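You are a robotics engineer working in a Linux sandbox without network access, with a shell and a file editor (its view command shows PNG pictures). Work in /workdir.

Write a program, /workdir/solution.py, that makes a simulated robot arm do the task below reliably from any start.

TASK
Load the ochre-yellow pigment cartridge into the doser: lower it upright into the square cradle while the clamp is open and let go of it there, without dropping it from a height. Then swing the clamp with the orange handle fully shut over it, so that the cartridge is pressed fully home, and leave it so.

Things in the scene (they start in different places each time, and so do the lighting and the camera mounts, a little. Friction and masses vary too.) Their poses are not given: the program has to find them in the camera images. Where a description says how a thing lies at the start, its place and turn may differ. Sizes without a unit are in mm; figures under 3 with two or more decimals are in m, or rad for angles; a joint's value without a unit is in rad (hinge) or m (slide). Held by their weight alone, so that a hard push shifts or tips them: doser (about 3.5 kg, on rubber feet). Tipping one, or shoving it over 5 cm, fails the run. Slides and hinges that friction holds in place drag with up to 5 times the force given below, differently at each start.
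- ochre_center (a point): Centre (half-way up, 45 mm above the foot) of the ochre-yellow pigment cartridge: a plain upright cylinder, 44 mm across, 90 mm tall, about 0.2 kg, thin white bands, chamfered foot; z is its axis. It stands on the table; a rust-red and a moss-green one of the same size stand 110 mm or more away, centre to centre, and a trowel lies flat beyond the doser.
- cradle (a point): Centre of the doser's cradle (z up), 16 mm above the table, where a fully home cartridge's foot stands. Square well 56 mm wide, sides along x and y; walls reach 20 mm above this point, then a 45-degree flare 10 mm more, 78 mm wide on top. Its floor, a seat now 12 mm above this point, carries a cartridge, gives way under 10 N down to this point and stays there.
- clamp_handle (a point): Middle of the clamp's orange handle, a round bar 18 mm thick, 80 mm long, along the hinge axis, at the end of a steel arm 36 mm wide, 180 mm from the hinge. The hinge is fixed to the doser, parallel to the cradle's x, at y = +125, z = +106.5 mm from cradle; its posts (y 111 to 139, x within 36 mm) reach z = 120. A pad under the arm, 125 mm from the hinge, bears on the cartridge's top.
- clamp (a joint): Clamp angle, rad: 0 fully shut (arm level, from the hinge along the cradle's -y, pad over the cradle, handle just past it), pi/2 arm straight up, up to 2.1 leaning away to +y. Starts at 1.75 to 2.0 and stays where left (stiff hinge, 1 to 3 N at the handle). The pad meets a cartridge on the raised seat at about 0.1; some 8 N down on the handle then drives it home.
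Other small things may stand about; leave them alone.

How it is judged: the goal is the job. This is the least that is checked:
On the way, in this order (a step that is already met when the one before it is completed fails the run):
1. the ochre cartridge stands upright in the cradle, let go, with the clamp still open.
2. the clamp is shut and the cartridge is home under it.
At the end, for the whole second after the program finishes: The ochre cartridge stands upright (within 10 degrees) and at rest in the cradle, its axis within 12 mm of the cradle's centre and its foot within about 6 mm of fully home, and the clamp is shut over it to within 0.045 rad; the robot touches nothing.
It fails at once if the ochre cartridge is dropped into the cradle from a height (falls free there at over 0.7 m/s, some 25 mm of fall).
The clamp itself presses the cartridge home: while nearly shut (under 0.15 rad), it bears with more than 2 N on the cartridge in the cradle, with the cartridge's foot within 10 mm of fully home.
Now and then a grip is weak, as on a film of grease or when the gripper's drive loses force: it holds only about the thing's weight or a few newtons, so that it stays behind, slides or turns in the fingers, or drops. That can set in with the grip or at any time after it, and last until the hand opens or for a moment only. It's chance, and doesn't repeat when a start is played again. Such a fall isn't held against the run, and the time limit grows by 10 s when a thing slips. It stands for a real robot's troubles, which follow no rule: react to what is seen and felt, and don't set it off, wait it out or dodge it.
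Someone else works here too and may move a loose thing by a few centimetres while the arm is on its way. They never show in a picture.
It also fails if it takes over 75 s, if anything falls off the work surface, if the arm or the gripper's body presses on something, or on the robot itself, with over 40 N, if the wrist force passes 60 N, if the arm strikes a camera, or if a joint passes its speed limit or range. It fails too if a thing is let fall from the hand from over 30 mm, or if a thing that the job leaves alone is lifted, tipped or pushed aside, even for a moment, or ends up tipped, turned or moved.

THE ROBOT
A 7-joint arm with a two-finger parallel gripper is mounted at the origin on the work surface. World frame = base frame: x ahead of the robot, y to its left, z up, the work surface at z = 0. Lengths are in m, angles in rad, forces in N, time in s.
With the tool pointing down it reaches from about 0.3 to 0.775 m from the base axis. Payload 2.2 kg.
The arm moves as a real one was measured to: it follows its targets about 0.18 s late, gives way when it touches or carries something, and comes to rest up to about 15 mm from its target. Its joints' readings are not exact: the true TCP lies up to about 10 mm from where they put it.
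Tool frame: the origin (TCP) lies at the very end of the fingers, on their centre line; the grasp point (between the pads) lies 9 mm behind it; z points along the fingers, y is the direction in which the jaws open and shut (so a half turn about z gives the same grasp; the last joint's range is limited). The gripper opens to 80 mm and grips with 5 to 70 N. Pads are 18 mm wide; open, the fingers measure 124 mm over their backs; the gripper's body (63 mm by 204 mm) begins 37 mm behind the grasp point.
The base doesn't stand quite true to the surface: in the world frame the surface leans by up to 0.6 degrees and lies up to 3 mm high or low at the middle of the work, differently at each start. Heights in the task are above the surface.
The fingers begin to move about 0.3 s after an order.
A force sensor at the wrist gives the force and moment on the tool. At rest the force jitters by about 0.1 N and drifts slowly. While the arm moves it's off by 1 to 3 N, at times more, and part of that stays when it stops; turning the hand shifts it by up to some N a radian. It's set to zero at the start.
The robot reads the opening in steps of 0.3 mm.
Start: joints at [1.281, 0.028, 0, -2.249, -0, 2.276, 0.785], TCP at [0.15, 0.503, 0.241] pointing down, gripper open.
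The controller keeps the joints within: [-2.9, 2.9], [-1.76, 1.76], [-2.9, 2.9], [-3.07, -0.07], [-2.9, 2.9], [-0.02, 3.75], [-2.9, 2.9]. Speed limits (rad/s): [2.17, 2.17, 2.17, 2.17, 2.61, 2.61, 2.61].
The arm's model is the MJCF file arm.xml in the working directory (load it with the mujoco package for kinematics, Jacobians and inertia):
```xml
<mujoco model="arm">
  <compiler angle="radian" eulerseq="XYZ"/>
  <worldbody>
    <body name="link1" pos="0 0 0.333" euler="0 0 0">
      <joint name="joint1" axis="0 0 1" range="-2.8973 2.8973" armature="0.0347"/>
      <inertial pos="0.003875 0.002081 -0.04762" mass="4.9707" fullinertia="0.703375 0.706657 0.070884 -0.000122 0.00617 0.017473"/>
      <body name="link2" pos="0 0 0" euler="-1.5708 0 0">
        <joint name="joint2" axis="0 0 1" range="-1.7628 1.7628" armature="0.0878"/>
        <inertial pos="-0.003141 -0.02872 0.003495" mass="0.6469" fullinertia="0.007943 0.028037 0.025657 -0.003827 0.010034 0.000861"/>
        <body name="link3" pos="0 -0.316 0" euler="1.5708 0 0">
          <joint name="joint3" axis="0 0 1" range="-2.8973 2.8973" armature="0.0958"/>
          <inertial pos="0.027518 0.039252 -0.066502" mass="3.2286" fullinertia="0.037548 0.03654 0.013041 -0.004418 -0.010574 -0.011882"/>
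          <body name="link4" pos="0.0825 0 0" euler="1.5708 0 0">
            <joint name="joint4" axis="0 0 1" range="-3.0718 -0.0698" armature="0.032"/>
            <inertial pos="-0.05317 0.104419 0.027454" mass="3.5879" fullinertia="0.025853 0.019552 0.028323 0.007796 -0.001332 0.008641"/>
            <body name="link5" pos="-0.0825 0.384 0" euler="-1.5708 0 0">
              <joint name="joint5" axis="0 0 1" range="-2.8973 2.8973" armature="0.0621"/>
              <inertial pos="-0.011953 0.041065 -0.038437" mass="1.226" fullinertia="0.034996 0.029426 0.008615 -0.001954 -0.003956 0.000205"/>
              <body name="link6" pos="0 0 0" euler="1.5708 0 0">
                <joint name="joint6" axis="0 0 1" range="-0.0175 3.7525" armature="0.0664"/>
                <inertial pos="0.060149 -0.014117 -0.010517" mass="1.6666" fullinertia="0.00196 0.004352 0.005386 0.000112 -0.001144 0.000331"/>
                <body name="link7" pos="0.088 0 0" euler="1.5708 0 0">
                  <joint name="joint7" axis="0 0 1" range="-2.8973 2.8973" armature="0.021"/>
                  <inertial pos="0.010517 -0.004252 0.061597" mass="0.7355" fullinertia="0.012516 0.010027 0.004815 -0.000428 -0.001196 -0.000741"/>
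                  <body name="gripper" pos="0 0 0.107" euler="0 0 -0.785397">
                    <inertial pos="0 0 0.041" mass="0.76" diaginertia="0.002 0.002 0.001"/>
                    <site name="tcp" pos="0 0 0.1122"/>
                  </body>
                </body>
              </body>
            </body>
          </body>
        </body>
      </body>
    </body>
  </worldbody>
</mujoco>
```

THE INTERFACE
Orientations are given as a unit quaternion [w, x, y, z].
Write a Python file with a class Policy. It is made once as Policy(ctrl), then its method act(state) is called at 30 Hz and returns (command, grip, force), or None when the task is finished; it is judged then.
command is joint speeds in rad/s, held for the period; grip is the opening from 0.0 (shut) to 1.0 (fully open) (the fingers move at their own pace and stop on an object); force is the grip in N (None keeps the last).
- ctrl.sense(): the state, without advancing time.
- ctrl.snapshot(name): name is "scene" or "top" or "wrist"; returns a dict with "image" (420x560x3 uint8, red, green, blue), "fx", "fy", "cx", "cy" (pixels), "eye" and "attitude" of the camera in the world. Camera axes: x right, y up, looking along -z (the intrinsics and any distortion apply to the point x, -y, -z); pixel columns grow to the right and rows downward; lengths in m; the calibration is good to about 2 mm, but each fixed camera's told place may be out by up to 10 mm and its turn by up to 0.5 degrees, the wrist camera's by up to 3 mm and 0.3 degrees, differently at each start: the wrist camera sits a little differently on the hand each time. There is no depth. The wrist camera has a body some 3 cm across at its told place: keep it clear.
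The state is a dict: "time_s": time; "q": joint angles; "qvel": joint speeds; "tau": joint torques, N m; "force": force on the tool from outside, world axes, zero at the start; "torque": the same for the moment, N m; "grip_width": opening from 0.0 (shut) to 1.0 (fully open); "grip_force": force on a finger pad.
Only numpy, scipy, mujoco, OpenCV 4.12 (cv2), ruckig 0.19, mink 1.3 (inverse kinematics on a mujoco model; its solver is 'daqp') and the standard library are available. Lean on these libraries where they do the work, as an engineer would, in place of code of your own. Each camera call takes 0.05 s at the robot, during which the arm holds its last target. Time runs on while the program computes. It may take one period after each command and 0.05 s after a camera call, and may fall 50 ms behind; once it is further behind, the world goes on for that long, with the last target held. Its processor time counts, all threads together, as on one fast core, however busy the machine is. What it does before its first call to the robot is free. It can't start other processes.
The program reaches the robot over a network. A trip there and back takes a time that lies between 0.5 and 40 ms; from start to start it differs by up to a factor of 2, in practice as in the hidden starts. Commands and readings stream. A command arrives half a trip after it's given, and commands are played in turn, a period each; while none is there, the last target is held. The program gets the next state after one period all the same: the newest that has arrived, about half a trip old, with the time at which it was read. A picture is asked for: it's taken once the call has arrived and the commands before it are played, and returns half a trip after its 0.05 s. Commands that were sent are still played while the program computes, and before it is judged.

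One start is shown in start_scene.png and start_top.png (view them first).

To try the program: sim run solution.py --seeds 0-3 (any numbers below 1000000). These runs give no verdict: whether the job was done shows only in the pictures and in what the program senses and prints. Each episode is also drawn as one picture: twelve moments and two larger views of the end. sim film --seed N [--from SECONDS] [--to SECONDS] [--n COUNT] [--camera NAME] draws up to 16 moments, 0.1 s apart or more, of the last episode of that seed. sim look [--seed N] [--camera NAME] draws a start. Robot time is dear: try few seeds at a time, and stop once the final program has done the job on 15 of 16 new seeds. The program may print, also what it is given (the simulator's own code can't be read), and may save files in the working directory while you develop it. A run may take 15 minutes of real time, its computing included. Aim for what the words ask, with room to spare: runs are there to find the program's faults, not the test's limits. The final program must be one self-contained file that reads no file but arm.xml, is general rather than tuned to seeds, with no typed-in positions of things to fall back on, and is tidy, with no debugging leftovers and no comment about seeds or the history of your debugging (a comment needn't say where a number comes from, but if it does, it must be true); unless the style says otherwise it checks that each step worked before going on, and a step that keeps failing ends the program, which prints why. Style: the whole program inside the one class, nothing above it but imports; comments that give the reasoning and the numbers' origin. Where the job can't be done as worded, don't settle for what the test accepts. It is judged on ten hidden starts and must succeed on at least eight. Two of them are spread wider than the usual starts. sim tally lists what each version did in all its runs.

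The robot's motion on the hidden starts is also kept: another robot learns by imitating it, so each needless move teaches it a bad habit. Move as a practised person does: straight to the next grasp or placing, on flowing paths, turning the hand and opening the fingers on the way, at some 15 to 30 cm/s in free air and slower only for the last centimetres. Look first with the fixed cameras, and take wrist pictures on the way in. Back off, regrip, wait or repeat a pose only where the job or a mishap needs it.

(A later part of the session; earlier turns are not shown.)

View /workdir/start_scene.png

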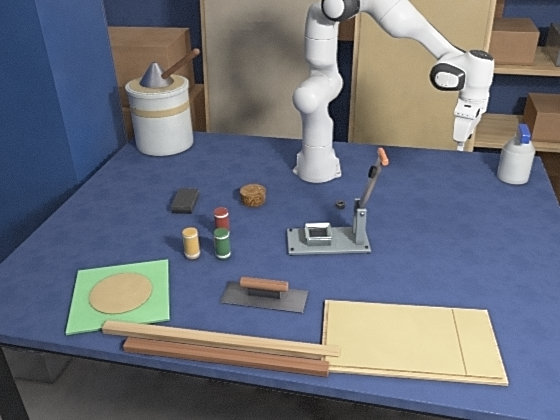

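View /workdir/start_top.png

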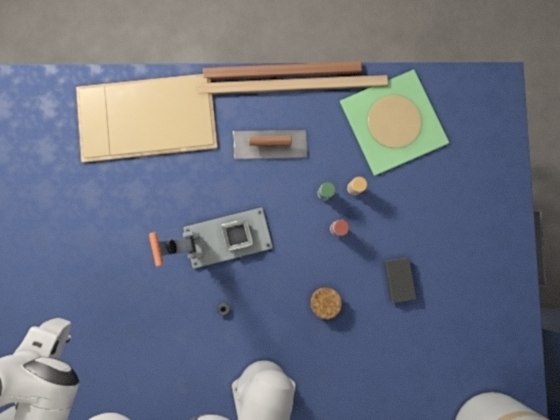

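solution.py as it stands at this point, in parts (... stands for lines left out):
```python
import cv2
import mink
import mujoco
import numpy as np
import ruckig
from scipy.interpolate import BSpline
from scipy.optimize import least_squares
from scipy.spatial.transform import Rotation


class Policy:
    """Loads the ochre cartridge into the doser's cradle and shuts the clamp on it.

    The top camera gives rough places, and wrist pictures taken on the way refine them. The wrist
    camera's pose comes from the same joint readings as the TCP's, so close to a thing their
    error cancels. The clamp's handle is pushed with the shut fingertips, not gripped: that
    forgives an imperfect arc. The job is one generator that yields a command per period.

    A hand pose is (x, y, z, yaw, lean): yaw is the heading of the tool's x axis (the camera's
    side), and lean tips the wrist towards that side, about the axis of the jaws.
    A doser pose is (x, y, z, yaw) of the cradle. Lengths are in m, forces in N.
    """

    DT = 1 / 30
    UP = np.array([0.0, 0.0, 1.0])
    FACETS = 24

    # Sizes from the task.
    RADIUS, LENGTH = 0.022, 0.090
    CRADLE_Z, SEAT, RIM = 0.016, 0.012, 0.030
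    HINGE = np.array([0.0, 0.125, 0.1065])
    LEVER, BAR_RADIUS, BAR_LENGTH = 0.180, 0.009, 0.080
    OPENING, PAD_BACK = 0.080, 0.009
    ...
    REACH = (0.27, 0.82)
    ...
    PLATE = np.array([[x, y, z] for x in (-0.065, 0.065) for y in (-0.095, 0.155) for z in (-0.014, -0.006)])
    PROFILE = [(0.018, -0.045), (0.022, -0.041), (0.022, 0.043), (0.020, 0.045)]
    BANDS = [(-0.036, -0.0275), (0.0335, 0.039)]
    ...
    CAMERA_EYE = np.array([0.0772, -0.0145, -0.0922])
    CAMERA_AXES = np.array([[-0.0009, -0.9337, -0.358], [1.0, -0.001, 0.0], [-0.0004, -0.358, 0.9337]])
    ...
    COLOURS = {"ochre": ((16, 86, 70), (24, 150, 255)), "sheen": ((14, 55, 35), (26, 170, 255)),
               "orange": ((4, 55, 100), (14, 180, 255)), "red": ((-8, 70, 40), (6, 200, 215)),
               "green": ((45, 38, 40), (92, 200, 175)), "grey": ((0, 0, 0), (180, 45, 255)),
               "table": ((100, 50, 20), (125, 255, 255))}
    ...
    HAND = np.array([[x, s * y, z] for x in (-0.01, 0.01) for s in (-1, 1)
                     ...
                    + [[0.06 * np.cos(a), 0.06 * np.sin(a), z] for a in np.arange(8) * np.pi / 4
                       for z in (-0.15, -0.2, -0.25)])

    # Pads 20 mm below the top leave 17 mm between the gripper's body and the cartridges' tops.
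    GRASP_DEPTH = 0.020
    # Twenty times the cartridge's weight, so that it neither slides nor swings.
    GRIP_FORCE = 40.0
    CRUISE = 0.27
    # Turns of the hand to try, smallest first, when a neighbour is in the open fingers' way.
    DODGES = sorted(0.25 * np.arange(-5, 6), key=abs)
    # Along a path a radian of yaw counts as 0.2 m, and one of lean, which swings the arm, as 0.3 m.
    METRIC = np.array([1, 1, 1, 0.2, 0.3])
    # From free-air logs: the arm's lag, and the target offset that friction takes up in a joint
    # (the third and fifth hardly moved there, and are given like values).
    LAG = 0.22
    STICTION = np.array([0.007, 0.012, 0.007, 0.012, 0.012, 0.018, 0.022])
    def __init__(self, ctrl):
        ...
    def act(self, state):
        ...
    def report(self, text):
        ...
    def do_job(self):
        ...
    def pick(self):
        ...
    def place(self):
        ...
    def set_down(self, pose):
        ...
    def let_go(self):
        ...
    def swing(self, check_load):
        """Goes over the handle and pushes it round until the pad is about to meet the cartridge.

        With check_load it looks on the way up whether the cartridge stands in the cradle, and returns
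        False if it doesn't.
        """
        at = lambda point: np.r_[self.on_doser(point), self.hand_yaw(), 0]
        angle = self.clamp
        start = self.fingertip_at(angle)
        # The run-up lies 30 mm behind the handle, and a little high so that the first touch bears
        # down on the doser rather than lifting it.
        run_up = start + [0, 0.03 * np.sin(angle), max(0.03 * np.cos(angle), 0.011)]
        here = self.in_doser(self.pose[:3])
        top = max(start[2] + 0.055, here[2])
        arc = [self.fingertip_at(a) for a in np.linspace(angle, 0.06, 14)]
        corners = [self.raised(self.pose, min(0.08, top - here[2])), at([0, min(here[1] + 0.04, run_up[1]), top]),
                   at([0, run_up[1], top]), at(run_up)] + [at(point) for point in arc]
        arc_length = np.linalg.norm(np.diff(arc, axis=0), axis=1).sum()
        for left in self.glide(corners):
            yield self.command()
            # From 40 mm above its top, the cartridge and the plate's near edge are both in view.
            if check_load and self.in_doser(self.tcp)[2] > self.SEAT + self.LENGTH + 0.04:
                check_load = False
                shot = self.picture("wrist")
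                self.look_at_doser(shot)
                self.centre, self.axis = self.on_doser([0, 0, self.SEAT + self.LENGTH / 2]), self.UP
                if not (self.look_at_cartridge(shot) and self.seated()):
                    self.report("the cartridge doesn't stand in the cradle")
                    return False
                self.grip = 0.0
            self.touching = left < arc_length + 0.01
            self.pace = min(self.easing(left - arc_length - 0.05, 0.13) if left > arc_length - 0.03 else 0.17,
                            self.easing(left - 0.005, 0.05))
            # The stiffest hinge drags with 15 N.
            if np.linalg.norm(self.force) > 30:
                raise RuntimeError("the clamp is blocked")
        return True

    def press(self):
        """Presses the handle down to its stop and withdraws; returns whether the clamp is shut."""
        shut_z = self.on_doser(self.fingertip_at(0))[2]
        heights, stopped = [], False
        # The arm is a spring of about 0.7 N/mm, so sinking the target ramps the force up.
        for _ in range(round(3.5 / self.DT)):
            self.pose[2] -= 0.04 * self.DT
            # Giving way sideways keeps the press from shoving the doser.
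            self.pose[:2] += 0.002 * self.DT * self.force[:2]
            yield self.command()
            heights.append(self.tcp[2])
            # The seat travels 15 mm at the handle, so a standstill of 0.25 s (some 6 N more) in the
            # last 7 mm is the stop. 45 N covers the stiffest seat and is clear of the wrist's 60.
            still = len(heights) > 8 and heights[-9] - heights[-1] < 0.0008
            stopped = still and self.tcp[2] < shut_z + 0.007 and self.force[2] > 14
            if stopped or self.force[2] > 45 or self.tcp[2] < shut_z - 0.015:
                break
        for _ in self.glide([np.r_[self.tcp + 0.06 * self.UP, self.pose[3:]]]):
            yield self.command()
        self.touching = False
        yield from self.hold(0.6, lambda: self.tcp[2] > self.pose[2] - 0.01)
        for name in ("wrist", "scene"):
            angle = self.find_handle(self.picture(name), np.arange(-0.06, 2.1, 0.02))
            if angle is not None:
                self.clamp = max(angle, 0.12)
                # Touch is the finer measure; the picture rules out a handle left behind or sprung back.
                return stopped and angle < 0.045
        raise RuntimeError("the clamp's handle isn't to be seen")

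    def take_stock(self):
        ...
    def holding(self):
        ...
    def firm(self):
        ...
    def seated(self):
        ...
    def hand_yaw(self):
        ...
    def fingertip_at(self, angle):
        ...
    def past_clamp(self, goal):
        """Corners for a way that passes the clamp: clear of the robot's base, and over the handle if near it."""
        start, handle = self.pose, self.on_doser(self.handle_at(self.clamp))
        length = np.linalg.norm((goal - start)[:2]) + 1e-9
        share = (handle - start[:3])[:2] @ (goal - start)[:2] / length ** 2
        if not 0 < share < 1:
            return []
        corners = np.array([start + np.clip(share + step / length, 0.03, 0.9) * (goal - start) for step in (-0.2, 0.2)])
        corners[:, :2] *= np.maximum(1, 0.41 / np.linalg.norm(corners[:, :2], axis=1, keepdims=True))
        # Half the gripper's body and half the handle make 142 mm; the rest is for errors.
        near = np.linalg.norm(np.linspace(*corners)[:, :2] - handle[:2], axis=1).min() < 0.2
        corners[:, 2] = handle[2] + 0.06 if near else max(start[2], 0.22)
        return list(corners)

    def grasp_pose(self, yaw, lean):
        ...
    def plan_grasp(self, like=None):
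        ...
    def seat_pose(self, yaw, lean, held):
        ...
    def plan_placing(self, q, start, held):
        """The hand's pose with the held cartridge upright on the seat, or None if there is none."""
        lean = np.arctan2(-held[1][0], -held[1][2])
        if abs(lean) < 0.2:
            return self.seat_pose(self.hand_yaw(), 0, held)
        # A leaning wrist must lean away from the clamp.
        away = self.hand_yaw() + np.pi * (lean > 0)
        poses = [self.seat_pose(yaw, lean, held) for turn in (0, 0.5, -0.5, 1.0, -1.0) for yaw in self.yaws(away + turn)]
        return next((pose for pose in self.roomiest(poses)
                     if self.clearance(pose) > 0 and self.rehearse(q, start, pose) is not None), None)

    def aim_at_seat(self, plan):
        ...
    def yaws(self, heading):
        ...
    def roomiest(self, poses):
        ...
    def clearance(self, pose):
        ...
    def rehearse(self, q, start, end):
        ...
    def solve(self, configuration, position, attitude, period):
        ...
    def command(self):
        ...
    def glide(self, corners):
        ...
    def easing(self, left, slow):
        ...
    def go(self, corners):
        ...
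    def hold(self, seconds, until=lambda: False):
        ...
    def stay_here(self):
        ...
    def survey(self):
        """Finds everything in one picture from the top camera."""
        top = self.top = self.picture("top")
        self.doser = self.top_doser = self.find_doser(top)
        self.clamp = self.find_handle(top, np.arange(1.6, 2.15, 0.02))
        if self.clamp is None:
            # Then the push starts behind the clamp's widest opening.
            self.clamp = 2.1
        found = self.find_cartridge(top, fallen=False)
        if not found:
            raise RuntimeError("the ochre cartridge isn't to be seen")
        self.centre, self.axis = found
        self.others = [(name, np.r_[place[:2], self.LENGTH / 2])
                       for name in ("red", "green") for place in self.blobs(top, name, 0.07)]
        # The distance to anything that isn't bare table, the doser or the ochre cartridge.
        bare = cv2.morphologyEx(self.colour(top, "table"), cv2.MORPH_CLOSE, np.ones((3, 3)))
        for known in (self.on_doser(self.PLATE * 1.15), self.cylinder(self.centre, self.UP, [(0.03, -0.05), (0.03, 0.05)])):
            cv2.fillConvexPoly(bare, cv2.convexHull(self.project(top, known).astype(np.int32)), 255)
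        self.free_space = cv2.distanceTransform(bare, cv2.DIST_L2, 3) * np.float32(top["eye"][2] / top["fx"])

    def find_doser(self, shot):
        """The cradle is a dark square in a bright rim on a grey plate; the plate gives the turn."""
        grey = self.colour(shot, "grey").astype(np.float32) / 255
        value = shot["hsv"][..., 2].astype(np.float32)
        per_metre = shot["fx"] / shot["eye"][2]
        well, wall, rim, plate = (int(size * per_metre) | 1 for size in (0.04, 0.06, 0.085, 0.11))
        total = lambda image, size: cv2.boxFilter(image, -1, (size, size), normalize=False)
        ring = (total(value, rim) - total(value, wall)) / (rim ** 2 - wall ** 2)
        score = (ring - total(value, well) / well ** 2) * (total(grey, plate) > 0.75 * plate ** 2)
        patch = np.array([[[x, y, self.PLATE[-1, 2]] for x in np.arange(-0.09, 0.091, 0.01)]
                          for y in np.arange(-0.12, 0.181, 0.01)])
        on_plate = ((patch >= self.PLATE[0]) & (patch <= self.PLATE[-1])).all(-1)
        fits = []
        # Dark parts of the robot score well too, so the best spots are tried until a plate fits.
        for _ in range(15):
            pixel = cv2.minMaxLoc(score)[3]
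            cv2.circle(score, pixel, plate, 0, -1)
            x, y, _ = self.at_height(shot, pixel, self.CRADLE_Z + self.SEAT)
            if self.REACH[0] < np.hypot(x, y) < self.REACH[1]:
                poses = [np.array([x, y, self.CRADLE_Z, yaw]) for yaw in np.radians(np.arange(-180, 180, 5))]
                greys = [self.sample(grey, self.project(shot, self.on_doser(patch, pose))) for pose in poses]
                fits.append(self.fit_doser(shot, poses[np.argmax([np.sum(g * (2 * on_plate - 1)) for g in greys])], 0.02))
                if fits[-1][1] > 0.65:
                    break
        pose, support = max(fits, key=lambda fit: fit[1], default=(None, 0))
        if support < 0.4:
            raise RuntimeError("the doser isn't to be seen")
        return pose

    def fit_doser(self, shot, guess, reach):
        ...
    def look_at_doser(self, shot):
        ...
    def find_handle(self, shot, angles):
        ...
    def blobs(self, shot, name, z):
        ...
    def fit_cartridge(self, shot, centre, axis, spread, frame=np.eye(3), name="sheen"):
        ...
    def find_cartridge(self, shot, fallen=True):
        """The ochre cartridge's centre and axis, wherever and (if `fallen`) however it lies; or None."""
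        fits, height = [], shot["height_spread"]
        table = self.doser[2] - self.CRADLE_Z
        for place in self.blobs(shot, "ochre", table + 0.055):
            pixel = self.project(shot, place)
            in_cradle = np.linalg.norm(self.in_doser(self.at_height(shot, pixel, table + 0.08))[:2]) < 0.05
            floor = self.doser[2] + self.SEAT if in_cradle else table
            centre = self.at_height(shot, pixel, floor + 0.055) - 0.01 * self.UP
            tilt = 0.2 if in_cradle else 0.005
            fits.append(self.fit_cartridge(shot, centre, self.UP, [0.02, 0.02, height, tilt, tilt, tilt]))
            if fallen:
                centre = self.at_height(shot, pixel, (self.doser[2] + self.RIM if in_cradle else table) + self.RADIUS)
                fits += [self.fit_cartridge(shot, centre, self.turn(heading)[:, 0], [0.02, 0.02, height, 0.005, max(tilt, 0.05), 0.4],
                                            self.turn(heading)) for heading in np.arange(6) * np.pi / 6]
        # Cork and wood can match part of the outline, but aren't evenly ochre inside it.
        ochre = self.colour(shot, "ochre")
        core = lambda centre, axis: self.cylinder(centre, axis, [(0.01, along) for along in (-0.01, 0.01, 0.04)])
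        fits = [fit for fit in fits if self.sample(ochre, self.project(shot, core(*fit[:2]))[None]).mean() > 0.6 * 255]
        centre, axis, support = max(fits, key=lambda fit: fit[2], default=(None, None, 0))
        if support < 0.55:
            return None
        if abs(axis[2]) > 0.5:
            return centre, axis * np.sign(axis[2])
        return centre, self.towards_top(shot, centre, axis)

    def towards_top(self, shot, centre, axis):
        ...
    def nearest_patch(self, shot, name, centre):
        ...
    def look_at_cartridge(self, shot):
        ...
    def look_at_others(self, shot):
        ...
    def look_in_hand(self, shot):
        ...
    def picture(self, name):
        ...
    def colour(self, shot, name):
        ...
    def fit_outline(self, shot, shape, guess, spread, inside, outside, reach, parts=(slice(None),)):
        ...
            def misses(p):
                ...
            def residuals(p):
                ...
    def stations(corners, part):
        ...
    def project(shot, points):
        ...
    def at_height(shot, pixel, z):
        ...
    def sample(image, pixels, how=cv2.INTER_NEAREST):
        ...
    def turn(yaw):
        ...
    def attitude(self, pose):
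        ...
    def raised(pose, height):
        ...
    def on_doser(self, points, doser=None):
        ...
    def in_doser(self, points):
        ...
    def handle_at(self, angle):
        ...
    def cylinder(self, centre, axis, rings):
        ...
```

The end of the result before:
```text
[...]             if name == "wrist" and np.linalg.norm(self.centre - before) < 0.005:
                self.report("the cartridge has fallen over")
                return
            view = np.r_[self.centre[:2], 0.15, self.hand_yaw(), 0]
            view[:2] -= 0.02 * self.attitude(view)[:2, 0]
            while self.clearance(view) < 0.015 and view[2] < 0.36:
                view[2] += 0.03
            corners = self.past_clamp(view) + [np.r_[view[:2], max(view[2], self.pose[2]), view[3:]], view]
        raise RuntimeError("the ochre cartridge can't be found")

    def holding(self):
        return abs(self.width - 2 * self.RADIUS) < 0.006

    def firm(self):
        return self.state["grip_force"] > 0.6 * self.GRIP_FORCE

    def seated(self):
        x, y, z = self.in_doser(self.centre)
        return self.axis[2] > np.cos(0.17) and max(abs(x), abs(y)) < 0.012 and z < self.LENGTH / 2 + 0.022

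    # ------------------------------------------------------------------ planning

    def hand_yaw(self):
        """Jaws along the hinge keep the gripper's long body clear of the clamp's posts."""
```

```bash
cd /workdir; python - <<'E'
s=open('solution.py').read()
def rep(a,b):
    global s
    assert s.count(a)==1,(s.count(a),a); s=s.replace(a,b)
rep("    error cancels. The clamp's handle is pushed with the shut fingertips, not gripped: that\n    forgives an imperfect arc. The job is one generator that yields a command per period.","    error largely cancels. The clamp's handle is pushed with the shut fingertips, not gripped:\n    that forgives an imperfect arc. The job is one generator that yields a command per period.")
rep("    FACETS = 24\n","    # Vertices per ring in the models of round things.\n    FACETS = 24\n")
rep("    CRUISE = 0.27\n","    # Free-air speed in m/s, within the 15 to 30 cm/s asked for.\n    CRUISE = 0.27\n")
rep("until the pad is about to meet the cartridge.","until the pad meets the cartridge.")
rep("            # The stiffest hinge drags with 15 N.\n","            # Twice the most that the hinge may drag (5 times 3 N).\n")
rep('''            # The seat travels 15 mm at the handle, so a standstill of 0.25 s (some 6 N more) in the
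            # last 7 mm is the stop. 45 N covers the stiffest seat and is clear of the wrist's 60.''','''            # The seat travels some 17 mm at the handle, so a standstill of 8 periods (7 N more) in the
            # last 7 mm is the stop. The cap of 45 N is over five times the task's 8 N, and well
            # below the wrist's limit of 60 N.''')
rep('''            self.pace = min(self.easing(left - arc_length - 0.05, 0.13) if left > arc_length - 0.03 else 0.17,
                            self.easing(left - 0.005, 0.05))
''','''            # Slower for meeting the handle, brisk round the arc, and slow again for meeting the cartridge.
            if left > arc_length - 0.03:
                self.pace = self.easing(left - arc_length - 0.05, 0.13)
            else:
                self.pace = min(0.17, self.easing(left - 0.005, 0.05))
''')
rep('''        corners[:, :2] *= np.maximum''','''        # With both corners 0.41 m out, the curve between them stays about 0.35 m from the base axis.
        corners[:, :2] *= np.maximum''')
rep('''        poses = [self.seat_pose(yaw, lean, held) for turn in (0, 0.5, -0.5, 1.0, -1.0) for yaw in self.yaws(away + turn)]''','''        poses = [self.seat_pose(yaw, lean, held) for turn in (0, 0.5, -0.5, 1.0, -1.0)
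                 for yaw in self.yaws(away + turn)]''')
rep('''        for known in (self.on_doser(self.PLATE * 1.15), self.cylinder(self.centre, self.UP, [(0.03, -0.05), (0.03, 0.05)])):''','''        cartridge = self.cylinder(self.centre, self.UP, [(0.03, -0.05), (0.03, 0.05)])
        for known in (self.on_doser(self.PLATE * 1.15), cartridge):''')
rep('''                fits.append(self.fit_doser(shot, poses[np.argmax([np.sum(g * (2 * on_plate - 1)) for g in greys])], 0.02))''','''                matches = [np.sum(seen * (2 * on_plate - 1)) for seen in greys]
                fits.append(self.fit_doser(shot, poses[np.argmax(matches)], 0.02))''')
rep('''                fits += [self.fit_cartridge(shot, centre, self.turn(heading)[:, 0], [0.02, 0.02, height, 0.005, max(tilt, 0.05), 0.4],
                                            self.turn(heading)) for heading in np.arange(6) * np.pi / 6]''','''                spread = [0.02, 0.02, height, 0.005, max(tilt, 0.05), 0.4]
                frames = [self.turn(heading) for heading in np.arange(6) * np.pi / 6]
                fits += [self.fit_cartridge(shot, centre, frame[:, 0], spread, frame) for frame in frames]''')
open('solution.py','w').write(s)
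E
sed -n 524,915p solution.py; sim run solution.py --seeds 1000-1007
```

```text
                              damping=2e-5, limits=self.limits)
        configuration.integrate_inplace(rates, period)
        return rates

    def command(self):
        """One period's command towards self.pose."""
        # Slow integral action takes out sag and stiction. It compares the arm with a lagged copy of
        # the pose, fades out at speed, where that copy is too rough, and doesn't fight a contact.
        gap = self.pose - self.lagged
        self.lagged += gap * self.DT / self.LAG
        error = np.r_[(self.lagged[:3] - self.tcp) * (not self.touching),
                      Rotation.from_matrix(self.attitude(self.lagged) @ self.tool.T).as_rotvec()]
        speed = np.linalg.norm(gap * self.METRIC) / self.LAG
        bound = np.repeat([0.006, 0.03], 3)
        self.trim += 1.7 * self.DT * np.clip(error, -bound, bound) / (1 + (speed / 0.07) ** 2)
        self.trim = np.clip(self.trim, -3 * bound, 3 * bound)
        attitude = Rotation.from_rotvec(self.trim[3:]).as_matrix() @ self.attitude(self.pose)
        rates = self.rates = self.solve(self.ik, self.pose[:3] + self.trim[:3], attitude, self.DT)
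        # Each joint's target leads by what its friction takes up, in the direction of travel.
        change = 0.4 * (self.STICTION * np.tanh(rates / 0.03) - self.breakaway)
        self.breakaway += change
        return np.clip(rates + change / self.DT, -1.8, 1.8), self.grip, self.GRIP_FORCE

    def glide(self, corners):
        """Moves self.pose along a smooth curve that cuts the given corners, a period per step.

        Yields the distance left. Meanwhile the caller may set self.pace, the speed, and
        self.shift, an offset that the rest of the curve takes on smoothly.
        """
        corners = np.vstack([self.pose, *corners])
        degree = min(2, len(corners) - 1)
        knots = np.r_[[0] * degree, np.linspace(0, 1, len(corners) - degree + 1), [1] * degree]
        curve = BSpline(knots, corners, degree)(np.linspace(0, 1, 300))
        run = np.r_[0, np.cumsum(np.linalg.norm(np.diff(curve, axis=0) * self.METRIC, axis=1) + 1e-9)]
        self.shift, self.pace = np.zeros(5), self.CRUISE
        # Axis 0 is the distance along the curve, the others are the offset.
        timing, now, after = ruckig.Ruckig(6, self.DT), ruckig.InputParameter(6), ruckig.OutputParameter(6)
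        now.synchronization = ruckig.Synchronization.No
        now.max_acceleration, now.max_jerk = [0.8, *0.6 / self.METRIC], [8.0, *8.0 / self.METRIC]
        result = ruckig.Result.Working
        while result == ruckig.Result.Working:
            now.target_position = [run[-1], *self.shift]
            # Where the wrist must swing round fast, the pace drops to keep the joints near 1 rad/s.
            joint_pace = max(now.current_velocity[0], 0.05) / max(np.abs(self.rates).max(), 0.1)
            now.max_velocity = [max(min(self.pace, joint_pace), 0.005), *0.12 / self.METRIC]
            result = timing.update(now, after)
            after.pass_to_input(now)
            distance, *offset = after.new_position
            self.pose = np.array([np.interp(distance, run, column) for column in curve.T]) + offset
            yield run[-1] - distance

    def easing(self, left, slow):
        """The pace from which gentle braking comes down to `slow` in the distance left."""
        return min(self.CRUISE, np.sqrt(slow ** 2 + 2 * 0.22 * max(left, 0)))

    def go(self, corners):
        for _ in self.glide(corners):
            yield self.command()
        yield from self.hold(self.LAG)

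    def hold(self, seconds, until=lambda: False):
        for _ in range(round(seconds / self.DT)):
            if until():
                break
            yield self.command()
        return until()

    def stay_here(self):
        """Drops the lead that the target has over the arm, so that the arm stops where it is."""
        self.pose[:3] = self.lagged[:3] = self.tcp

    # ------------------------------------------------------------------ finding things

    def survey(self):
        """Finds everything in one picture from the top camera."""
        top = self.top = self.picture("top")
        self.doser = self.top_doser = self.find_doser(top)
        self.clamp = self.find_handle(top, np.arange(1.6, 2.15, 0.02))
        if self.clamp is None:
            # Then the push starts behind the clamp's widest opening.
            self.clamp = 2.1
        found = self.find_cartridge(top, fallen=False)
        if not found:
            raise RuntimeError("the ochre cartridge isn't to be seen")
        self.centre, self.axis = found
        self.others = [(name, np.r_[place[:2], self.LENGTH / 2])
                       for name in ("red", "green") for place in self.blobs(top, name, 0.07)]
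        # The distance to anything that isn't bare table, the doser or the ochre cartridge.
        bare = cv2.morphologyEx(self.colour(top, "table"), cv2.MORPH_CLOSE, np.ones((3, 3)))
        cartridge = self.cylinder(self.centre, self.UP, [(0.03, -0.05), (0.03, 0.05)])
        for known in (self.on_doser(self.PLATE * 1.15), cartridge):
            cv2.fillConvexPoly(bare, cv2.convexHull(self.project(top, known).astype(np.int32)), 255)
        self.free_space = cv2.distanceTransform(bare, cv2.DIST_L2, 3) * np.float32(top["eye"][2] / top["fx"])

    def find_doser(self, shot):
        """The cradle is a dark square in a bright rim on a grey plate; the plate gives the turn."""
        grey = self.colour(shot, "grey").astype(np.float32) / 255
        value = shot["hsv"][..., 2].astype(np.float32)
        per_metre = shot["fx"] / shot["eye"][2]
        well, wall, rim, plate = (int(size * per_metre) | 1 for size in (0.04, 0.06, 0.085, 0.11))
        total = lambda image, size: cv2.boxFilter(image, -1, (size, size), normalize=False)
        ring = (total(value, rim) - total(value, wall)) / (rim ** 2 - wall ** 2)
        score = (ring - total(value, well) / well ** 2) * (total(grey, plate) > 0.75 * plate ** 2)
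        patch = np.array([[[x, y, self.PLATE[-1, 2]] for x in np.arange(-0.09, 0.091, 0.01)]
                          for y in np.arange(-0.12, 0.181, 0.01)])
        on_plate = ((patch >= self.PLATE[0]) & (patch <= self.PLATE[-1])).all(-1)
        fits = []
        # Dark parts of the robot score well too, so the best spots are tried until a plate fits.
        for _ in range(15):
            pixel = cv2.minMaxLoc(score)[3]
            cv2.circle(score, pixel, plate, 0, -1)
            x, y, _ = self.at_height(shot, pixel, self.CRADLE_Z + self.SEAT)
            if self.REACH[0] < np.hypot(x, y) < self.REACH[1]:
                poses = [np.array([x, y, self.CRADLE_Z, yaw]) for yaw in np.radians(np.arange(-180, 180, 5))]
                greys = [self.sample(grey, self.project(shot, self.on_doser(patch, pose))) for pose in poses]
                matches = [np.sum(seen * (2 * on_plate - 1)) for seen in greys]
                fits.append(self.fit_doser(shot, poses[np.argmax(matches)], 0.02))
                if fits[-1][1] > 0.65:
                    break
        pose, support = max(fits, key=lambda fit: fit[1], default=(None, 0))
        if support < 0.4:
            raise RuntimeError("the doser isn't to be seen")
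        return pose

    def fit_doser(self, shot, guess, reach):
        # Opening the mask removes the thin grey fringe where a warm colour meets the blue table.
        grey = cv2.morphologyEx(self.colour(shot, "grey"), cv2.MORPH_OPEN, np.ones((5, 5)))
        return self.fit_outline(shot, lambda pose: self.on_doser(self.PLATE, pose), guess,
                                [reach, reach, shot["height_spread"], 0.1], grey, self.colour(shot, "table"), reach)

    def look_at_doser(self, shot):
        # The top camera's error and the joints' may add up to over 30 mm; later looks differ little.
        for reach in (0.045 if self.doser is self.top_doser else 0.015, 0.06):
            pose, support = self.fit_doser(shot, self.doser, reach)
            if support > 0.5:
                self.doser = pose
                return

    def find_handle(self, shot, angles):
        """The clamp's angle, sought among `angles`, or None if the handle isn't seen."""
        orange = self.colour(shot, "orange")
        bar = np.linspace(-0.035, 0.035, 15)[:, None] * [1, 0, 0]
        spots = self.on_doser(np.array([self.handle_at(a) for a in angles])[:, None] + bar)
        cover = self.sample(cv2.blur(orange, (7, 7)), self.project(shot, spots)).mean(1)
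        likely = angles[cover >= 0.9 * cover.max()]
        rings = [(self.BAR_RADIUS, end * self.BAR_LENGTH / 2) for end in (-1, 1)]
        body = self.cylinder(np.zeros(3), self.turn(self.doser[3])[:, 0], rings)
        # Besides the angle, a few mm of offset take up the error in the doser's place.
        fit, support = self.fit_outline(shot, lambda p: self.on_doser(self.handle_at(p[0])) + p[1:] + body,
                                        [likely[len(likely) // 2], 0, 0, 0], [0.3, 0.004, 0.004, 0.004],
                                        orange, ~orange, 0.012)
        return fit[0] if support > 0.3 else None

    def blobs(self, shot, name, z):
        """Centres, taken to be at height z, of cartridge-sized patches of a colour within reach."""
        band = int(0.009 * shot["fx"] / max(shot["eye"][2] - z, 0.1)) | 1
        mask = cv2.morphologyEx(self.colour(shot, name), cv2.MORPH_CLOSE, np.ones((band, band)))
        _, _, stats, pixels = cv2.connectedComponentsWithStats(mask)
        places = []
        for area, pixel in zip(stats[1:, cv2.CC_STAT_AREA], pixels[1:]):
            place = self.at_height(shot, pixel, z)
            area = area * ((place - shot["eye"]) @ shot["axes"][:, 2] / shot["fx"]) ** 2
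            # End-on a cartridge covers 15 square cm, and from its broadest side 43.
            if 5e-4 < area < 65e-4 and self.REACH[0] < np.hypot(*place[:2]) < self.REACH[1]:
                places.append(place)
        return places

    def fit_cartridge(self, shot, centre, axis, spread, frame=np.eye(3), name="sheen"):
        """Refines a cartridge's centre and axis, and returns them with the fit's support.

        `spread` is the uncertainty of the guess along and about the axes of `frame`.
        """
        sight = (shot["eye"] - centre) / np.linalg.norm(shot["eye"] - centre)
        rings, parts = self.PROFILE, [slice(None)]
        if sight @ axis > 0.72:
            # Seen steeply, the lower band hides the foot and the colour ends at that band. From close
            # by, the arc of the upper band fixes the tilt and any slide along the axis.
            rings = [(self.RADIUS, band[1]) for band in self.BANDS] + self.PROFILE[2:]
            if np.linalg.norm(shot["eye"] - centre) < 0.22:
                parts.append(slice(self.FACETS, None))
        body = self.cylinder(np.zeros(3), axis, rings)
        tip = lambda p: cv2.Rodrigues(frame @ p[3:])[0]
        mask = self.colour(shot, name)
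        fit, support = self.fit_outline(shot, lambda p: centre + frame @ p[:3] + body @ tip(p).T, np.zeros(6),
                                        spread, mask, ~mask, 0.012, parts)
        return centre + frame @ fit[:3], tip(fit) @ axis, support

    def find_cartridge(self, shot, fallen=True):
        """The ochre cartridge's centre and axis, wherever and (if `fallen`) however it lies; or None."""
        fits, height = [], shot["height_spread"]
        table = self.doser[2] - self.CRADLE_Z
        for place in self.blobs(shot, "ochre", table + 0.055):
            pixel = self.project(shot, place)
            in_cradle = np.linalg.norm(self.in_doser(self.at_height(shot, pixel, table + 0.08))[:2]) < 0.05
            floor = self.doser[2] + self.SEAT if in_cradle else table
            centre = self.at_height(shot, pixel, floor + 0.055) - 0.01 * self.UP
            tilt = 0.2 if in_cradle else 0.005
            fits.append(self.fit_cartridge(shot, centre, self.UP, [0.02, 0.02, height, tilt, tilt, tilt]))
            if fallen:
                centre = self.at_height(shot, pixel, (self.doser[2] + self.RIM if in_cradle else table) + self.RADIUS)
                spread = [0.02, 0.02, height, 0.005, max(tilt, 0.05), 0.4]
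                frames = [self.turn(heading) for heading in np.arange(6) * np.pi / 6]
                fits += [self.fit_cartridge(shot, centre, frame[:, 0], spread, frame) for frame in frames]
        # Cork and wood can match part of the outline, but aren't evenly ochre inside it.
        ochre = self.colour(shot, "ochre")
        core = lambda centre, axis: self.cylinder(centre, axis, [(0.01, along) for along in (-0.01, 0.01, 0.04)])
        fits = [fit for fit in fits if self.sample(ochre, self.project(shot, core(*fit[:2]))[None]).mean() > 0.6 * 255]
        centre, axis, support = max(fits, key=lambda fit: fit[2], default=(None, None, 0))
        if support < 0.55:
            return None
        if abs(axis[2]) > 0.5:
            return centre, axis * np.sign(axis[2])
        return centre, self.towards_top(shot, centre, axis)

    def towards_top(self, shot, centre, axis):
        """Which way round a fallen cartridge lies: its bands aren't placed alike at the two ends."""
        sight = shot["eye"] - centre
        facing = sight - axis * (sight @ axis)
        facing *= self.RADIUS / np.linalg.norm(facing)
        heights = np.concatenate([np.linspace(*band, 12) for band in self.BANDS])[:, None]
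        ochre = self.colour(shot, "sheen")
        on_bands = lambda way: self.sample(ochre, self.project(shot, centre + facing + heights * way)[None]).mean()
        return min(axis, -axis, key=on_bands)

    def nearest_patch(self, shot, name, centre):
        """Where a standing cartridge's patch puts it, since it may be further off than edges are sought."""
        places = [place - 0.01 * self.UP for place in self.blobs(shot, name, centre[2] + 0.01)]
        place = min(places, key=lambda place: np.linalg.norm(place - centre), default=centre)
        return place if np.linalg.norm(place - centre) < 0.09 else centre

    def look_at_cartridge(self, shot):
        """Updates the ochre cartridge's place from a wrist picture; returns whether it was seen."""
        spread = [0.02, 0.02, shot["height_spread"], 0.05, 0.05, 0.2]
        starts = [self.nearest_patch(shot, "ochre", self.centre)] if self.axis[2] > 0.95 else []
        for start in starts + [self.centre]:
            centre, axis, support = self.fit_cartridge(shot, start, self.axis, spread)
            if support > 0.55:
                self.centre, self.axis = centre, axis
                return True
        return False

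    def look_at_others(self, shot):
        """Updates the places of the cartridges near enough to be in the hand's way."""
        for name, place in self.others:
            if np.linalg.norm(place - self.centre) < 0.16:
                if self.axis[2] > 0.95:
                    place[2] = self.centre[2]
                centre, _, support = self.fit_cartridge(shot, self.nearest_patch(shot, name, place), self.UP,
                                                        [0.02, 0.02, 0.002, 0.01, 0.01, 0.01], name=name)
                if support > 0.5:
                    place[:2] = centre[:2]

    def look_in_hand(self, shot):
        """Updates where the cartridge sits in the fingers, which fix only its sideways place and tilt."""
        tool = shot["axes"] @ self.CAMERA_AXES.T
        tcp = shot["eye"] - tool @ self.CAMERA_EYE
        # The held cartridge is in front of the fingers.
        shot = dict(shot, clear=np.full_like(shot["clear"], 255))
        centre, axis, support = self.fit_cartridge(shot, tcp + tool @ self.held[0], tool @ self.held[1],
                                                   [0.005, 0.003, 0.015, 0.015, 0.15, 0.01], tool)
        if support > 0.5:
            self.held = ((centre - tcp) @ tool, axis @ tool)

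    # ------------------------------------------------------------------ pictures

    def picture(self, name):
        shot = dict(self.ctrl.snapshot(name))
        # With y and z flipped the camera's axes run along columns, rows and depth.
        shot["axes"] = Rotation.from_quat(shot["attitude"], scalar_first=True).as_matrix() * [1, -1, -1]
        shot["hsv"] = cv2.cvtColor(shot["image"], cv2.COLOR_RGB2HSV)
        # Only the wrist camera is near enough to tell heights from sizes.
        shot["height_spread"] = 0.01 if name == "wrist" else 0.002
        shot["clear"] = np.full(shot["image"].shape[:2], 255, np.uint8)
        if name == "wrist":
            on_hand = dict(shot, eye=self.CAMERA_EYE, axes=self.CAMERA_AXES)
            for side in (-1, 1):
                finger = np.array([[x, side * (self.width / 2 + y), z] for x in (-0.012, 0.012)
                                   for y, z in ((-0.004, 0.003), (0.022, 0.003), (-0.004, -0.02), (0.034, -0.02))])
                cv2.fillConvexPoly(shot["clear"], cv2.convexHull(self.project(on_hand, finger).astype(np.int32)), 0)
        return shot

    def colour(self, shot, name):
        low, high = np.array(self.COLOURS[name])
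        # Hue goes round in 180 steps, and red lies across the join.
        wrapped = cv2.inRange(shot["hsv"], low + [180, 0, 0], high + [180, 0, 0]) if low[0] < 0 else 0
        return cv2.inRange(shot["hsv"], low, high) | wrapped

    def fit_outline(self, shot, shape, guess, spread, inside, outside, reach, parts=(slice(None),)):
        """Fits a convex body, shape(params) -> vertices, to its edges in a picture.

        Edges are sought up to `reach` across the predicted outlines of its `parts` (slices of the
        vertices), where the mask `inside` gives way to `outside`. `spread` is the guess's
        uncertainty, which holds whatever the picture can't tell.
        Returns the params and the share of the visible outline that lies on an edge.
        """
        image = shot["image"].astype(np.float32)
        params = guess = np.array(guess, float)
        scale = shot["fx"] / np.linalg.norm(shape(params).mean(0) - shot["eye"])
        for span in np.maximum(reach * scale * np.array([1, 0.6, 0.3, 0]), 4):
            corners = self.project(shot, shape(params))
            points, normals, ends = map(np.vstack, zip(*(self.stations(corners, part) for part in parts)))
            steps = np.arange(-int(span) - 3, int(span) + 4)
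            grid = points[:, None] + steps[:, None] * normals[:, None]
            clear = self.sample(shot["clear"], grid)
            profile = self.sample(image, grid, cv2.INTER_LINEAR)
            contrast = np.abs(profile[:, 2:] - profile[:, :-2]).sum(2) + 1e-3
            valid = (self.sample(inside, grid) & clear)[:, :-6] & (self.sample(outside, grid) & clear)[:, 6:] > 0
            found = np.flatnonzero(valid.any(1))
            if len(found) < 12:
                return guess, 0.0
            best = (contrast[:, 2:-2] * valid)[found].argmax(1)
            peak = contrast[found[:, None], best[:, None] + [1, 2, 3]] ** 2
            offset = steps[best + 3] + (peak[:, 2] - peak[:, 0]) / peak.sum(1)
            edges = points[found] + offset[:, None] * normals[found]
            first, second = ends[found].T

            def misses(p):
                pixels = self.project(shot, shape(p))
                line, arm = pixels[second] - pixels[first], edges - pixels[first]
                return (line[:, 0] * arm[:, 1] - line[:, 1] * arm[:, 0]) / np.linalg.norm(line, axis=1)

            def residuals(p):
                # The square root of a Cauchy loss, so that stray edges count little. Neighbouring
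                # points err alike, so together they weigh as 25 independent ones of 1 pixel.
                miss = misses(p) / (span / 4)
                robust = np.sign(miss) * np.sqrt(np.log1p(miss ** 2)) * span / 4
                return np.r_[robust * np.sqrt(25 / len(found)), (p - guess) / spread]

            # Solving for the change in units of the spread gives the first step a sensible size.
            params = params + spread * least_squares(lambda change: residuals(params + change * spread),
                                                     np.zeros(len(params)), max_nfev=5, ftol=1e-2).x
        return params, np.sum(np.abs(misses(params)) < 2) / max(clear.all(1).sum(), len(found), 30)

    @staticmethod
    def stations(corners, part):
        """Points spaced evenly round a part's outline, with outward normals and their sides' ends."""
        hull = cv2.convexHull(corners[part].astype(np.float32), returnPoints=False).ravel()
        hull = np.arange(len(corners))[part][np.r_[hull, hull[0]]]
        sides = np.diff(corners[hull], axis=0)
        run = np.r_[0, np.cumsum(np.linalg.norm(sides, axis=1))]
        spots = (np.arange(140) + 0.5) / 140 * run[-1]
        side = np.searchsorted(run, spots) - 1
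        along = sides[side] / np.diff(run)[side, None]
        points = corners[hull[side]] + along * (spots - run[side])[:, None]
        return points, along @ [[0, -1], [1, 0]], np.c_[hull[side], hull[side + 1]]

    @staticmethod
    def project(shot, points):
        local = (points - shot["eye"]) @ shot["axes"]
        depth = np.maximum(local[..., 2:], 0.01)
        return local[..., :2] / depth * [shot["fx"], shot["fy"]] + [shot["cx"], shot["cy"]]

    @staticmethod
    def at_height(shot, pixel, z):
        ray = shot["axes"] @ [(pixel[0] - shot["cx"]) / shot["fx"], (pixel[1] - shot["cy"]) / shot["fy"], 1]
        return shot["eye"] + ray * (z - shot["eye"][2]) / ray[2]

    @staticmethod
    def sample(image, pixels, how=cv2.INTER_NEAREST):
        return cv2.remap(image, pixels.astype(np.float32), None, how)

    # ------------------------------------------------------------------ geometry

    @staticmethod
    def turn(yaw):
        c, s = np.cos(yaw), np.sin(yaw)
        return np.array([[c, -s, 0], [s, c, 0], [0, 0, 1]])

    def attitude(self, pose):
        c, s = np.cos(pose[4]), np.sin(pose[4])
        return self.turn(pose[3]) @ np.array([[c, 0, -s], [0, -1, 0], [-s, 0, -c]])

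    @staticmethod
    def raised(pose, height):
        return pose + [0, 0, height, 0, 0]

    def on_doser(self, points, doser=None):
        doser = self.doser if doser is None else doser
        return doser[:3] + np.asarray(points) @ self.turn(doser[3]).T

    def in_doser(self, points):
        return (points - self.doser[:3]) @ self.turn(self.doser[3])

    def handle_at(self, angle):
        """The handle's middle in the doser's frame."""
        return self.HINGE + self.LEVER * np.array([0, -np.cos(angle), np.sin(angle)])

    def cylinder(self, centre, axis, rings):
        """Vertices of a body of revolution; rings are (radius, distance along the axis)."""
        across = np.linalg.svd(axis[None])[2][1:]
        turns = np.linspace(0, 2 * np.pi, self.FACETS, endpoint=False)
        circle = np.c_[np.cos(turns), np.sin(turns)] @ across
seed 1000: ran (16.98 s)
  peaks (forces smoothed over 0.04 s; joint_speed as a share of its limit): {'wrist_N': 27.05, 'joint_speed': 0.34}; upsets: ['ochre was moved 30 mm at 2.7 s']
  printed:
    15.6 s: the cartridge is home and the clamp is shut
seed 1001: ran (18.02 s)
  peaks (forces smoothed over 0.04 s; joint_speed as a share of its limit): {'wrist_N': 25.24, 'joint_speed': 0.36}; upsets: ['ochre was moved 31 mm at 4.0 s']
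  printed:
    16.7 s: the cartridge is home and the clamp is shut
seed 1002: ran (17.71 s)
  peaks (forces smoothed over 0.04 s; joint_speed as a share of its limit): {'wrist_N': 32.32, 'joint_speed': 0.34}
  printed:
    16.4 s: the cartridge is home and the clamp is shut
seed 1003: ran (16.42 s)
  peaks (forces smoothed over 0.04 s; joint_speed as a share of its limit): {'wrist_N': 25.57, 'joint_speed': 0.31}; upsets: ['ochre was moved 34 mm at 3.0 s']
  printed:
    15.1 s: the cartridge is home and the clamp is shut
seed 1004: ran (16.97 s)
  peaks (forces smoothed over 0.04 s; joint_speed as a share of its limit): {'wrist_N': 28.57, 'joint_speed': 0.36}; upsets: ['ochre was moved 32 mm at 3.6 s']
  printed:
    15.6 s: the cartridge is home and the clamp is shut
seed 1005: ran (18.62 s)
  peaks (forces smoothed over 0.04 s; joint_speed as a share of its limit): {'wrist_N': 32.4, 'joint_speed': 0.36}
  printed:
    17.3 s: the cartridge is home and the clamp is shut
seed 1006: ran (22.42 s, 0.06 s of it while the program computed)
  peaks (forces smoothed over 0.04 s; joint_speed as a share of its limit): {'wrist_N': 26.75, 'joint_speed': 0.32}; upsets: ['ochre was moved 27 mm at 2.9 s']
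  printed:
    5.7 s: the cartridge is slipping; setting it down again
    21.1 s: the cartridge is home and the clamp is shut
seed 1007: ran (17.27 s)
  peaks (forces smoothed over 0.04 s; joint_speed as a share of its limit): {'wrist_N': 24.05, 'joint_speed': 0.36}; upsets: ['ochre was moved 19 mm at 2.8 s']
  printed:
    15.9 s: the cartridge is home and the clamp is shut
seed 1000 drawn, picture: /workdir/pics/film_41_1000.png
seed 1001 drawn, picture: /workdir/pics/film_41_1001.png
seed 1002 drawn, picture: /workdir/pics/film_41_1002.png
seed 1003 drawn, picture: /workdir/pics/film_41_1003.png
seed 1004 drawn, picture: /workdir/pics/film_41_1004.png
seed 1005 drawn, picture: /workdir/pics/film_41_1005.png
seed 1006 drawn, picture: /workdir/pics/film_41_1006.png
seed 1007 drawn, picture: /workdir/pics/film_41_1007.png
8 run
```

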